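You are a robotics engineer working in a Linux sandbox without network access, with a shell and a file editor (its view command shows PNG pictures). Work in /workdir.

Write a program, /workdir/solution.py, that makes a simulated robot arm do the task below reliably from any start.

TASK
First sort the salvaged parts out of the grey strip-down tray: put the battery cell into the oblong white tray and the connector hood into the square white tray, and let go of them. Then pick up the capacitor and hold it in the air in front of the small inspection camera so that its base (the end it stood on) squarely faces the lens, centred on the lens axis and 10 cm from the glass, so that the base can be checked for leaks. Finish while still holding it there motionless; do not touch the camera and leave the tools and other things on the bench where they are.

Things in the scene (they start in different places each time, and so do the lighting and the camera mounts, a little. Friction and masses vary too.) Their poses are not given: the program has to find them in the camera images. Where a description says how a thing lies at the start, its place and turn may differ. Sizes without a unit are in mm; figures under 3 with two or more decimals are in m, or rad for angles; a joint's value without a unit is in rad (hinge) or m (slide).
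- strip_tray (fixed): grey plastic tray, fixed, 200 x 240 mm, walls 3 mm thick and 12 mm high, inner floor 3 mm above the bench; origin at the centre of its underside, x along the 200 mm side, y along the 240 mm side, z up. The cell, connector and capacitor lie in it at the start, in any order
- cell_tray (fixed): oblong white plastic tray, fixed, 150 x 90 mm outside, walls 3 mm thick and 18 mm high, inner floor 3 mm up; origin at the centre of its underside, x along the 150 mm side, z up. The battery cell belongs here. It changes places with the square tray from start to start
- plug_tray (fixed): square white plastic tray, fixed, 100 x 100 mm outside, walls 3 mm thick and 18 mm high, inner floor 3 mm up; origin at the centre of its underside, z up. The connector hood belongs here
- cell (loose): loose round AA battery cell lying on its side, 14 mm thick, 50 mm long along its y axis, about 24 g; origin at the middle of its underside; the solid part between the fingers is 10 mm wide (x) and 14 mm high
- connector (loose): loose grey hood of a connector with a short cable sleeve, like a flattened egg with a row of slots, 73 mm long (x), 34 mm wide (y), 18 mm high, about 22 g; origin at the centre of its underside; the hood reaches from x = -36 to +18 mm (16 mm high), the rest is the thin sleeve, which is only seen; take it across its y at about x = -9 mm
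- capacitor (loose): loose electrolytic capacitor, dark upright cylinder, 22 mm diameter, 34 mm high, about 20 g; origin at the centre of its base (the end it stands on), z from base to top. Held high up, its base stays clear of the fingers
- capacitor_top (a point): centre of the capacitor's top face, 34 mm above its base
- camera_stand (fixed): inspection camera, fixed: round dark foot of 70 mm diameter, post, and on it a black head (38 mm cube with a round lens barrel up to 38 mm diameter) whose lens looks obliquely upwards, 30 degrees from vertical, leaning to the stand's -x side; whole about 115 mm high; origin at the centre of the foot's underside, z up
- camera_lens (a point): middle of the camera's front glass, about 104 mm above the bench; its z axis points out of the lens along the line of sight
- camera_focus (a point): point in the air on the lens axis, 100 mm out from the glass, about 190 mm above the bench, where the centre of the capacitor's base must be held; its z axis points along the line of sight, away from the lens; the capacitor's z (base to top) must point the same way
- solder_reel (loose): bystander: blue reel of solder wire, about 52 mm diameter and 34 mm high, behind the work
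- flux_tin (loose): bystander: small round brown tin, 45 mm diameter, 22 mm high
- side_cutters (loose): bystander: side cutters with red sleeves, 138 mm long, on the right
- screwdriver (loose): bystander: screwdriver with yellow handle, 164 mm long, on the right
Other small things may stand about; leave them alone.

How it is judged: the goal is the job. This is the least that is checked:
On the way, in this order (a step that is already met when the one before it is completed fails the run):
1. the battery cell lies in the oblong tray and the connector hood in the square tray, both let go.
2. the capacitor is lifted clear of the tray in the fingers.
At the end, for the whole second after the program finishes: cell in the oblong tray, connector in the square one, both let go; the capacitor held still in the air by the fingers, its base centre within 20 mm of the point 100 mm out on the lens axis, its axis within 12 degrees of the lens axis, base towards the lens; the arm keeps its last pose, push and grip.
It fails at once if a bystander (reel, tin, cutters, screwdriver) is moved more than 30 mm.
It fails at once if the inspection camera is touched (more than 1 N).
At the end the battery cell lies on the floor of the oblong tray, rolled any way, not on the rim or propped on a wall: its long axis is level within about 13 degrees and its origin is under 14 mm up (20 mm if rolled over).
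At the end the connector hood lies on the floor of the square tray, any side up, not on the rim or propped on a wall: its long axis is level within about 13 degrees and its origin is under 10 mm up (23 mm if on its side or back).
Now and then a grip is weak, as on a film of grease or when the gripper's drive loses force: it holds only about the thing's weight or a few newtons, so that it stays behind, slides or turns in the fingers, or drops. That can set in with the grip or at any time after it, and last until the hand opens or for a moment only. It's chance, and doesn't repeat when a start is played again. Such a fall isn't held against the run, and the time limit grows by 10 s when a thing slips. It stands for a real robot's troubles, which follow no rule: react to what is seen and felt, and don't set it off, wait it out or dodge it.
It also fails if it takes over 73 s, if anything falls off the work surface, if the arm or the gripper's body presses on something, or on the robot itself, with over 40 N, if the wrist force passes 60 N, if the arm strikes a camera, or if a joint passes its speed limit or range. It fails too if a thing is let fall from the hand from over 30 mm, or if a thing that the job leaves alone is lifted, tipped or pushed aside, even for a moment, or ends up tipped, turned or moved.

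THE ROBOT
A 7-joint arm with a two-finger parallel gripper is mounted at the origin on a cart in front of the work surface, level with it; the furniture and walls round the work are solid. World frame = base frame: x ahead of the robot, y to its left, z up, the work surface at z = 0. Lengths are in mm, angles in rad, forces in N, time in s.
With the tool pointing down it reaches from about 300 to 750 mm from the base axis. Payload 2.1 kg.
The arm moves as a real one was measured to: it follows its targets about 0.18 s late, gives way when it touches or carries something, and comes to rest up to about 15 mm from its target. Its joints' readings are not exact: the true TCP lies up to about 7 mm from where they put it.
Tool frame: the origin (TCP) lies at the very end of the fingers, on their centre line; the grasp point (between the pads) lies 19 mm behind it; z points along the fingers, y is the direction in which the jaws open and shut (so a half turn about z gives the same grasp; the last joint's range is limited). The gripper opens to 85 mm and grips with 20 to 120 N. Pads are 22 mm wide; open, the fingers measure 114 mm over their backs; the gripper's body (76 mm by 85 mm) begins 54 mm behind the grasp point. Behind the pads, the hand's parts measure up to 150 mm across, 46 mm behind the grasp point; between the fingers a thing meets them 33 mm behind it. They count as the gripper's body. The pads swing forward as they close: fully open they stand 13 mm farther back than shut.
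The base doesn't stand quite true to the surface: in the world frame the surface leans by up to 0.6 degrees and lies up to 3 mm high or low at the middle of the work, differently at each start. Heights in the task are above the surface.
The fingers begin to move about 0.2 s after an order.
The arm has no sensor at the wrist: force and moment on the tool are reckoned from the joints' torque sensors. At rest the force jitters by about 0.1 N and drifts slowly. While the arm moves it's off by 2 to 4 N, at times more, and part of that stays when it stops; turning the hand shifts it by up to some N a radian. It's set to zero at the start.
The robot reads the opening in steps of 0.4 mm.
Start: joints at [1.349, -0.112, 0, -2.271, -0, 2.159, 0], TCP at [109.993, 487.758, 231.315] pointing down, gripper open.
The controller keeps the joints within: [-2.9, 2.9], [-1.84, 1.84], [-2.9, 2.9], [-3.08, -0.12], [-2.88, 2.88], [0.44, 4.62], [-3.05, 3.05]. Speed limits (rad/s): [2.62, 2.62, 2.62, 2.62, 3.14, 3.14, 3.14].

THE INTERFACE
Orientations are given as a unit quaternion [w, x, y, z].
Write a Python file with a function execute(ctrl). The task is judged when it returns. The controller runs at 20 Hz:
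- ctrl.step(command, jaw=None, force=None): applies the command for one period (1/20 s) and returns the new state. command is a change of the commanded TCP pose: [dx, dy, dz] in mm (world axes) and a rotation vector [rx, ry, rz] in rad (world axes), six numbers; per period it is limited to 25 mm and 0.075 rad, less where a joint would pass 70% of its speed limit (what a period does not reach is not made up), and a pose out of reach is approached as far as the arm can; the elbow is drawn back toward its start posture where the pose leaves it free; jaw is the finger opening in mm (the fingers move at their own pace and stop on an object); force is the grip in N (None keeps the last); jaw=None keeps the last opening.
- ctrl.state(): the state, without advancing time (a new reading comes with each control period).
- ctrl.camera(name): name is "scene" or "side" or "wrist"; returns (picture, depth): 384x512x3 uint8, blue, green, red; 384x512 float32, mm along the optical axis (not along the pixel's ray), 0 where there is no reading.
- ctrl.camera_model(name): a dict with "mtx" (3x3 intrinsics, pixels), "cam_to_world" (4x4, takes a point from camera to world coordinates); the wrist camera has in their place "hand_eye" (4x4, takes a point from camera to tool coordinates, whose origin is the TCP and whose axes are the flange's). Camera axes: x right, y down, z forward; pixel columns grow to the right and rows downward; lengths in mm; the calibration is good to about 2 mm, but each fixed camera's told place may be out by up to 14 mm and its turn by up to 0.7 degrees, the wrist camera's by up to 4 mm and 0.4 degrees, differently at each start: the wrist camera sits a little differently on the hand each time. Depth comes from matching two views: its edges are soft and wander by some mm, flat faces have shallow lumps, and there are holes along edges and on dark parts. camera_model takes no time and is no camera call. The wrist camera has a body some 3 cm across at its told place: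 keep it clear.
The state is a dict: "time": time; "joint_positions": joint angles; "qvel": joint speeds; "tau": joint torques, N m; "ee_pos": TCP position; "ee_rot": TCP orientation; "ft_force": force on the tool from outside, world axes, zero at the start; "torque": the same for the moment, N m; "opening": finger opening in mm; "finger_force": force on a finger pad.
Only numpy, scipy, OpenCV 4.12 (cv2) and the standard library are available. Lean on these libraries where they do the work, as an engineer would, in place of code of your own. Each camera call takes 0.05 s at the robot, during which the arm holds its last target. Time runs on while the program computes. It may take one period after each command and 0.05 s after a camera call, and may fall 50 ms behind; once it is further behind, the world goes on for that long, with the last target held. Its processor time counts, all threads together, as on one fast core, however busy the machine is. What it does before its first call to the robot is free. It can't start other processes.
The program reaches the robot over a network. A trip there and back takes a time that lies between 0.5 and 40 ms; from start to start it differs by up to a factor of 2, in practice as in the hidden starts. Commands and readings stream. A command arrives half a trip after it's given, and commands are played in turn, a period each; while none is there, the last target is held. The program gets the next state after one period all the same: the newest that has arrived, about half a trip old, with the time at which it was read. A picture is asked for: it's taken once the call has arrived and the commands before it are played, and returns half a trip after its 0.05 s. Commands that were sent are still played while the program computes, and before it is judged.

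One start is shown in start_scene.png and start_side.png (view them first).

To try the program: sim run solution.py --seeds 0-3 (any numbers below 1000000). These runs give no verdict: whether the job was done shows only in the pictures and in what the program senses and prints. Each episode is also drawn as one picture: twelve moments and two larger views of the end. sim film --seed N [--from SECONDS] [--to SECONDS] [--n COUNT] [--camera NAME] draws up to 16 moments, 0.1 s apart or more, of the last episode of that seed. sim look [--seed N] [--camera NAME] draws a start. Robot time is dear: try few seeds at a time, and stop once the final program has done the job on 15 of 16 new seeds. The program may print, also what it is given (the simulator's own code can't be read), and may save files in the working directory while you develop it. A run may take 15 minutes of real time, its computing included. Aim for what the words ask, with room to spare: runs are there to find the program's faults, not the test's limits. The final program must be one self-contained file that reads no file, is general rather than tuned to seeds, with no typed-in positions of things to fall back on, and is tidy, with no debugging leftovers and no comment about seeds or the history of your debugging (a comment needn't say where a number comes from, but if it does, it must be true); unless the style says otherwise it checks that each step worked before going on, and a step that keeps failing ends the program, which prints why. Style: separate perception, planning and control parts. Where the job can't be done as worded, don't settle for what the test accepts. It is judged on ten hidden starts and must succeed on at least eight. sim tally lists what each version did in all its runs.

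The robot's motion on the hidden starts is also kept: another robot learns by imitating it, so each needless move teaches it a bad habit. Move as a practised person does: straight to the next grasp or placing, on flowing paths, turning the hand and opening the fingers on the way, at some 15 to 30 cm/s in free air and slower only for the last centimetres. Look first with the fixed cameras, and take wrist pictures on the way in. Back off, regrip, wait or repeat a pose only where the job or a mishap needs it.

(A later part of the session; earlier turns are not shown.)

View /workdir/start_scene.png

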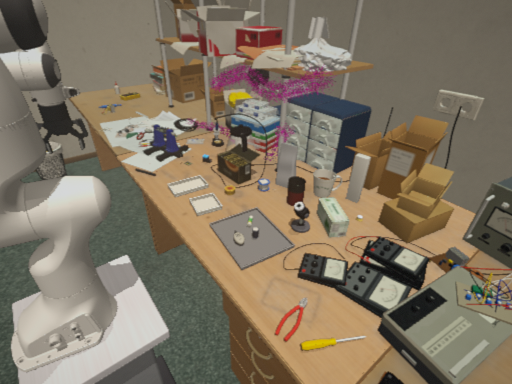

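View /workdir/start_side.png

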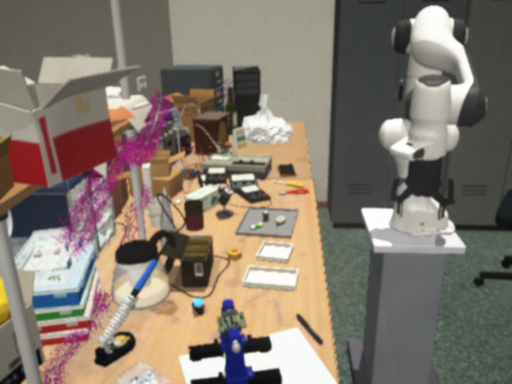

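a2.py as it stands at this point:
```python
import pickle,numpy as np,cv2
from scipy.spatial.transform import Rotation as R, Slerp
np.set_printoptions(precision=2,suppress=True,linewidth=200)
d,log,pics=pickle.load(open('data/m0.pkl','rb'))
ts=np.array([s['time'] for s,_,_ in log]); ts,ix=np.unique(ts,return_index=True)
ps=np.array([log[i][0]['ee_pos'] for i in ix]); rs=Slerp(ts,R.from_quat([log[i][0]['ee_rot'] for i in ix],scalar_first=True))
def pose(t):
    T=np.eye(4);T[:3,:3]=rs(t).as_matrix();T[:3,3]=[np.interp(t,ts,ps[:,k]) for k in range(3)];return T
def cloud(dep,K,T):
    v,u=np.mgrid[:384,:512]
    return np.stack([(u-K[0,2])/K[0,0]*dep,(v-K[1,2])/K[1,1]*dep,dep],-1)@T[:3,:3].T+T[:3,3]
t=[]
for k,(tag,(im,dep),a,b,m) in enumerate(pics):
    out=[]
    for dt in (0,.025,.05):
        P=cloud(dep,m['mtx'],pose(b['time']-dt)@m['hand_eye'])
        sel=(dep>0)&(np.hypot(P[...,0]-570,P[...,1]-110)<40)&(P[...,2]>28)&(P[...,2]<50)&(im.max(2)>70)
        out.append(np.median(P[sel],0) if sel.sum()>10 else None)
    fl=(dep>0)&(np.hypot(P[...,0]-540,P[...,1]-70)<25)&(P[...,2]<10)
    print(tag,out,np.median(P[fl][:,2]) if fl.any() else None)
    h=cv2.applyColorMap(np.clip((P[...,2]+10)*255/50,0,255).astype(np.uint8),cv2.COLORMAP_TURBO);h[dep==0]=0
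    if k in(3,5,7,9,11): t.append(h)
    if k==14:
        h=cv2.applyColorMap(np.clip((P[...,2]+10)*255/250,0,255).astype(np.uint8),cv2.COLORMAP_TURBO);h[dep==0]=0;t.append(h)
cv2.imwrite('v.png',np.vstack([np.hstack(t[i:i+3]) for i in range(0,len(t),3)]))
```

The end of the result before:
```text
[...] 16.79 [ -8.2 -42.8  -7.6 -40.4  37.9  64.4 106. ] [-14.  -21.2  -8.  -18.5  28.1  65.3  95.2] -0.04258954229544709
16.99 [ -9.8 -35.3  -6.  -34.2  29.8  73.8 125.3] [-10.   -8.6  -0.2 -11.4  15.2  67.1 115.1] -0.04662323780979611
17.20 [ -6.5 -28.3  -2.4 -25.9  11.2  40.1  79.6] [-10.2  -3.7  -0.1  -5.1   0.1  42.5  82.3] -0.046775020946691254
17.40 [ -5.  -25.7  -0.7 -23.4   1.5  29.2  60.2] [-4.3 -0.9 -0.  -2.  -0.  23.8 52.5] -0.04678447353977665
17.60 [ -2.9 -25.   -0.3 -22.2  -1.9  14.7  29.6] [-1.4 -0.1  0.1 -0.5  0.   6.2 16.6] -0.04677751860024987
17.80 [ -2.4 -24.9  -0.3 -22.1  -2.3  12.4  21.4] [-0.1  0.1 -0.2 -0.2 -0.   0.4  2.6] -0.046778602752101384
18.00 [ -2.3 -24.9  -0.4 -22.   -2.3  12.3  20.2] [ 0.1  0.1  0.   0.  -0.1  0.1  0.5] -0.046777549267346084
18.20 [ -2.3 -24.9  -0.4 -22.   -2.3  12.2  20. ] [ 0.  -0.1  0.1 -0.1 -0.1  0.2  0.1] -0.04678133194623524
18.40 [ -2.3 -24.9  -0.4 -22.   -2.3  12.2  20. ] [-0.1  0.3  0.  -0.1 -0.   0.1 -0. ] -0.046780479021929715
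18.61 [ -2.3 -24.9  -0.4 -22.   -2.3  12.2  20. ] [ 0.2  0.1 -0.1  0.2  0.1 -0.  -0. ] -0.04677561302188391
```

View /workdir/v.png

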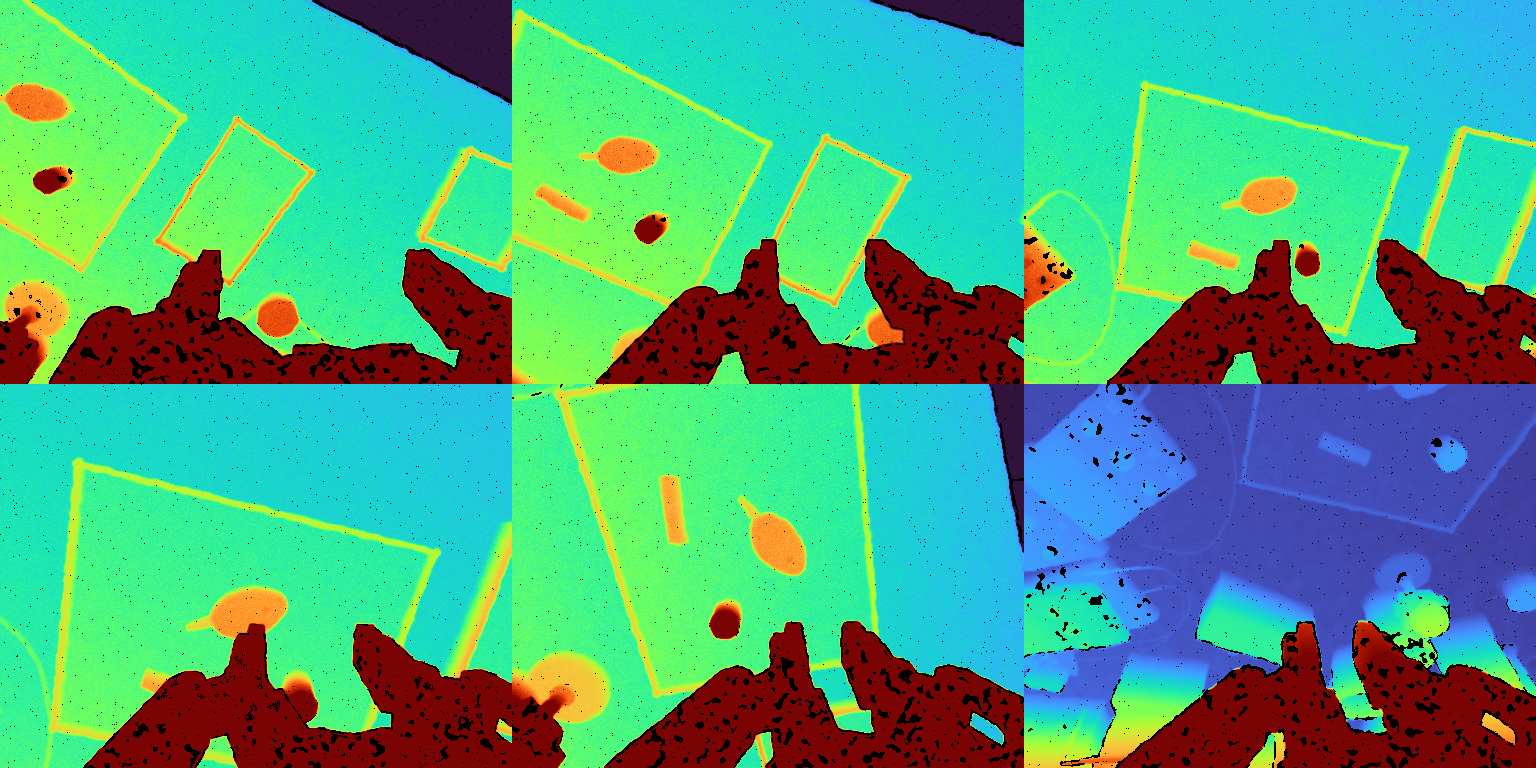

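```bash
cd /workdir; cat > a4.py <<'E'
import pickle,numpy as np,cv2,glob,io,contextlib
with contextlib.redirect_stdout(io.StringIO()):
    from a2 import *
for k,(tag,(im,dep),a,b,m) in enumerate(pics):
    out=[]
    g=(im[...,1]>1.3*im[...,2])&(im[...,1]>1.3*im[...,0])&(dep>0)&(im[...,1]>40)
    for dt in (0,.025,.05,.075):
        P=cloud(dep,m['mtx'],pose(b['time']-dt)@m['hand_eye'])
        sel=g&(np.hypot(P[...,0]-570,P[...,1]-10)<60)&(P[...,2]<40)&(P[...,2]>15)
        out.append(np.mean(P[sel],0) if sel.sum()>30 else None)
    print(tag,*out)
tiles=[]
for f in sorted(glob.glob('data/p*.pkl')):
    d=pickle.load(open(f,'rb')); im,dep=d['wrist'];m=d['wrist_m']
    P=cloud(dep,m['mtx'],m['hand_eye'])
    sel=(dep>0)&(P[...,2]<10)&(P[...,2]>-70)
    Q=P[sel]
    t=np.zeros((330,900,3),np.uint8)
    for off,(i,j) in ((300,(1,2)),(750,(0,2))):
        u=(Q[:,i]*4+off).astype(int);v=(-Q[:,j]*4+40).astype(int);o=(u>=0)&(u<900)&(v>=0)&(v<330)
        if i==1:o&=u<600
        else:o&=u>600
        t[v[o],u[o]]=np.where(Q[o,1:2]>0,[[0,255,255]],[[255,255,0]])
    for y in(-42.7,42.7):cv2.line(t,(int(y*4+300),0),(int(y*4+300),330),(0,0,255))
    for x in(-11,11):cv2.line(t,(int(x*4+750),0),(int(x*4+750),330),(0,0,255))
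    cv2.line(t,(0,40+52),(900,40+52),(0,0,255))
    tiles.append(t)
cv2.imwrite('v.png',np.vstack([np.hstack(tiles[i:i+2]) for i in (0,2,4,6)]))
cv2.imwrite('v2.png',np.hstack([cv2.resize(cv2.convertScaleAbs(a,alpha=1.8),None,fx=5,fy=5,interpolation=cv2.INTER_CUBIC) for a in (pics[14][1][0][150:290,320:460],im[220:360,150:260],im[220:360,390:500])]))
E
python3 a4.py
```

View /workdir/v.png

View /workdir/v2.png

```text
move None None None None
move None None None None
move None None None None
rest None None None None
move None None None None
move None [578.25 -46.15  23.47] [579.84 -42.97  24.33] [581.   -39.9   25.11]
move None [578.76 -45.81  22.7 ] [579.64 -43.48  23.29] [580.04 -40.97  23.77]
rest [578.79 -43.82  22.87] [578.79 -43.84  22.87] [578.74 -43.84  22.89] [578.77 -43.82  22.9 ]
move [578.64 -44.13  18.68] [578.54 -43.79  20.36] [578.46 -43.78  22.09] [578.55 -43.7   23.71]
rest None None None None
rest [577.39 -42.66  22.39] [577.38 -42.67  22.38] [577.38 -42.68  22.38] [577.38 -42.69  22.39]
rest [577.92 -41.95  23.04] [577.92 -41.95  23.04] [577.92 -41.95  23.05] [577.91 -41.95  23.05]
move [584.64 -45.25  28.18] [582.52 -44.47  25.53] [579.54 -43.66  23.26] [576.29 -42.71  21.32]
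move [583.23 -44.36  25.24] [580.63 -44.16  23.65] [578.05 -43.78  22.33] [575.34 -43.34  21.01]
rest [577.91 -44.08  22.6 ] [577.91 -44.08  22.6 ] [577.91 -44.08  22.6 ] [577.91 -44.08  22.6 ]
```

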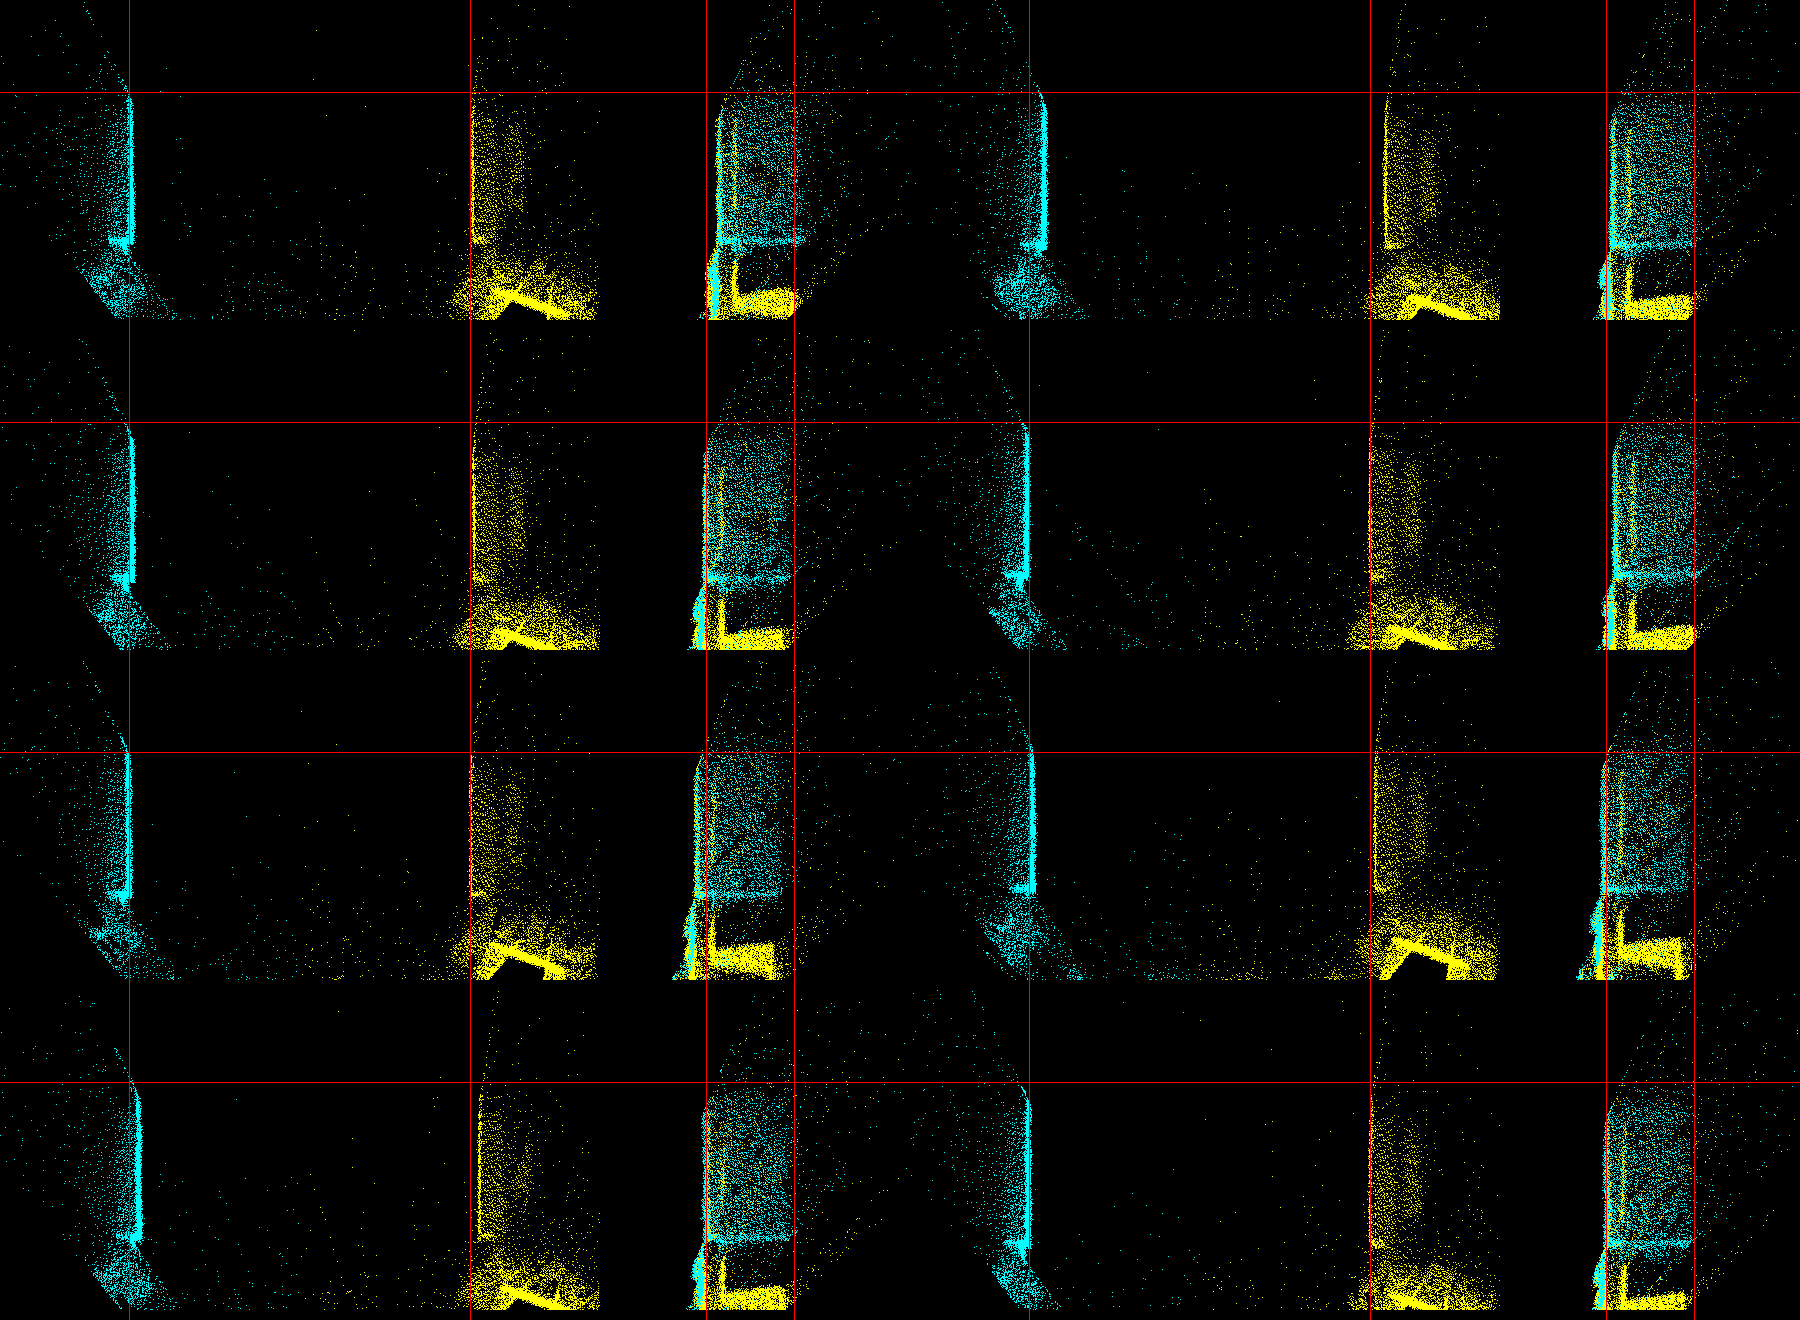

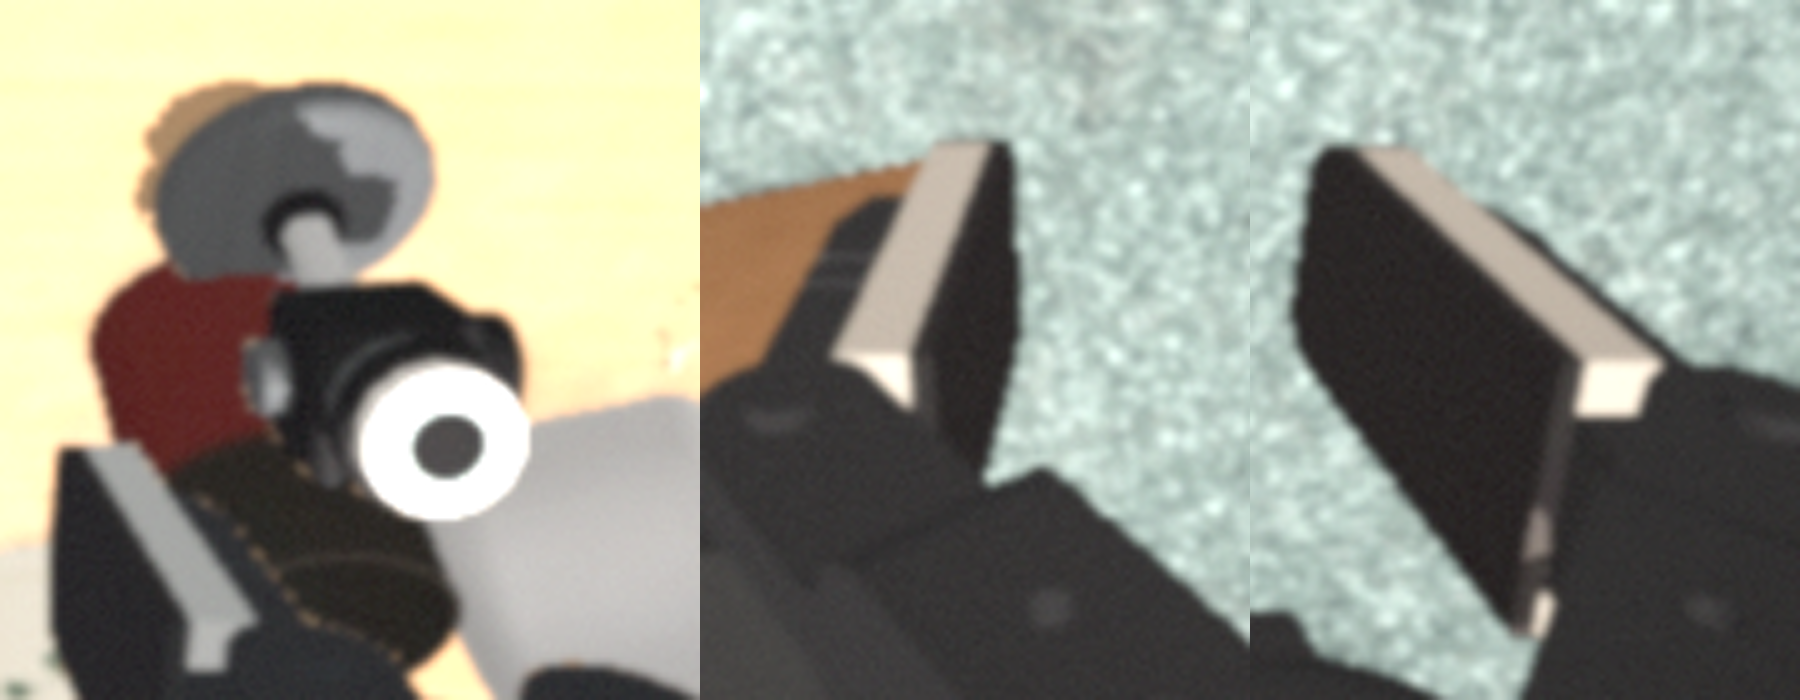

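```bash
cd /workdir; cat > a5.py <<'E'
import pickle,numpy as np,cv2,glob,io,contextlib
with contextlib.redirect_stdout(io.StringIO()):
    from a2 import *
from scipy.ndimage import gaussian_filter1d
def mode(x,lo,hi):
    h,e=np.histogram(x,np.arange(lo,hi,.1));h=gaussian_filter1d(h*1.,3);return e[h.argmax()]+.05
res=[]
for f in sorted(glob.glob('data/p*.pkl')):
    d=pickle.load(open(f,'rb')); im,dep=d['wrist'];m=d['wrist_m']
    P=cloud(dep,m['mtx'],m['hand_eye'])[dep>0]
    pad=P[(P[:,2]>-43)&(P[:,2]<-20)&(abs(P[:,0])<18)]
    yl,yr=mode(pad[:,1],-50,-35),mode(pad[:,1],35,50); y=(yl+yr)/2
    e=pad[(abs(pad[:,1]-y)>44)&(abs(pad[:,1]-y)<49)]
    x=mode(e[:,0],-18,-4)
    r=P[(abs(P[:,1]-y)>44)&(abs(P[:,1]-y)<48)&(P[:,0]>x+1.5)&(P[:,0]<x+10)]
    z=mode(r[:,2],-57,-44); res.append((x,y,z,yr-yl)); print(np.array(res[-1]))
print(np.mean(res,0))
tag,(im,dep),a,b,m=pics[14]
P=cloud(dep,m['mtx'],pose(b['time']-.05)@m['hand_eye'])
def plane(Q):
    A=np.c_[Q[:,:2],np.ones(len(Q))];k=np.ones(len(Q),bool)
    for t in(8,4,2,1.2,1):
        c=np.linalg.lstsq(A[k],Q[k,2],rcond=None)[0];k=abs(A@c-Q[:,2])<t
    return c,(A@c-Q[:,2])[k].std()
for k,(tag,(i2,d2),a,b,m) in enumerate(pics):
    P2=cloud(d2,m['mtx'],pose(b['time']-.05)@m['hand_eye']); w=(d2>0)&(i2[...,2]>1.3*i2[...,0])&(abs(P2[...,2])<15)
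    c,s=plane(P2[w][::10]);print(k,np.degrees(c[:2]),c@[550,0,1],s)
P[...,2]-=P[...,0]*c[0]+P[...,1]*c[1]+c[2]
sel=(dep>0)&(np.hypot(P[...,0]-730,P[...,1]-25)<70)&(P[...,2]<130)
ring=sel&(im.min(2)>140)&(P[...,2]>85); Q=P[ring];print(Q.mean(0),np.linalg.svd(Q-Q.mean(0),full_matrices=False)[1:], len(Q))
t=np.zeros((700,2100,3),np.uint8);Q=P[sel]-[730,25,65];C=cv2.convertScaleAbs(im,alpha=1.5,beta=50)[sel]
for off,(i,j) in ((350,(0,1)),(1050,(0,2)),(1750,(1,2))):
    for q,cc in zip(Q,C): cv2.circle(t,(int(q[i]*5+off),int(350-q[j]*5)),1,cc.tolist(),-1)
t[::50,::5]=(0,0,160);t[::5,::50]=(0,0,160)
cv2.imwrite('v.png',t)
t=np.zeros((700,2100,3),np.uint8)
tag,(im,dep),a,b,m=pics[11]
P=cloud(dep,m['mtx'],pose(b['time']-.05)@m['hand_eye']);c,s=plane(P[(dep>0)&(abs(P[...,2]-9)<6)&(np.hypot(P[...,0]-540,P[...,1]-20)<80)])
P[...,2]-=P[...,0]*c[0]+P[...,1]*c[1]+c[2]
for off,cen in ((350,(520,0)),(1050,(578,-43)),(1750,(592,65))):
    sel=(dep>0)&(np.hypot(P[...,0]-cen[0],P[...,1]-cen[1])<44)&(P[...,2]<50)
    for q in P[sel]-[*cen,0]:
        col=cv2.applyColorMap(np.uint8([[np.clip(q[2]*7,0,255)]]),cv2.COLORMAP_TURBO)[0,0].tolist()
        cv2.circle(t,(int(q[1]*5+off),int(240+q[0]*5)),2,col,-1);cv2.circle(t,(int(q[1]*5+off),int(650-q[2]*5)),1,col,-1)
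t[::50,::5]=(0,0,160);t[::5,::50]=(0,0,160)
cv2.imwrite('v2.png',t)
E
python3 a5.py
```

View /workdir/v.png

View /workdir/v2.png

```text
[ -7.65   0.5  -50.15  85.5 ]
[ -9.25   3.75 -51.25  85.4 ]
[-11.05   0.75 -52.35  85.4 ]
[ -8.65  -0.35 -51.35  85.8 ]
[-13.25  -0.05 -48.65  85.6 ]
[-11.45   1.   -47.15  85.7 ]
[-10.95   2.3  -51.65  85.3 ]
[-10.75  -0.15 -53.05  85.6 ]
[ -7.55  -0.2  -49.45  85.7 ]
[-10.65  -0.5  -51.85  85.3 ]
[ -8.55   3.55 -48.75  85.4 ]
[ -9.65   2.55 -51.75  85.6 ]
[ -9.95   1.1  -50.62  85.53]
0 [1.28 0.27] 10.463357036876321 0.5099121602896924
1 [ 1.21 -0.02] 9.847754176635044 0.5073615732558472
2 [ 1.17 -0.14] 9.495974233242062 0.5046283880152561
3 [ 1.16 -0.19] 9.315588633574679 0.5068121792131055
4 [ 1.13 -0.26] 9.089006061743662 0.5082653266947005
5 [ 1.06 -0.36] 8.533252746326717 0.507970733774111
6 [ 0.94 -0.49] 7.679091730610619 0.5030317617909035
7 [ 0.86 -0.58] 6.949062371421234 0.5106542591039334
8 [ 0.87 -0.56] 6.132180080452612 0.5100275225678451
9 [ 0.86 -0.45] 6.978575237737149 0.49895514050179124
10 [ 0.87 -0.44] 7.065563742012296 0.4973895114305162
11 [ 1.14 -0.21] 7.108555697573534 0.49746269873488447
12 [ 1.12 -0.44] 7.340246074775195 0.5014218285399649
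13 [ 0.77 -0.6 ] 6.555470344413472 0.5120716776667059
14 [ 0.71 -0.61] 6.584763710803308 0.5191572464320421
[714.51  51.09 102.34] (array([234.41, 209.57,  82.66]), array([[ 0.77,  0.59,  0.24],
       [ 0.54, -0.81,  0.24],
       [-0.33,  0.05,  0.94]])) 569
```

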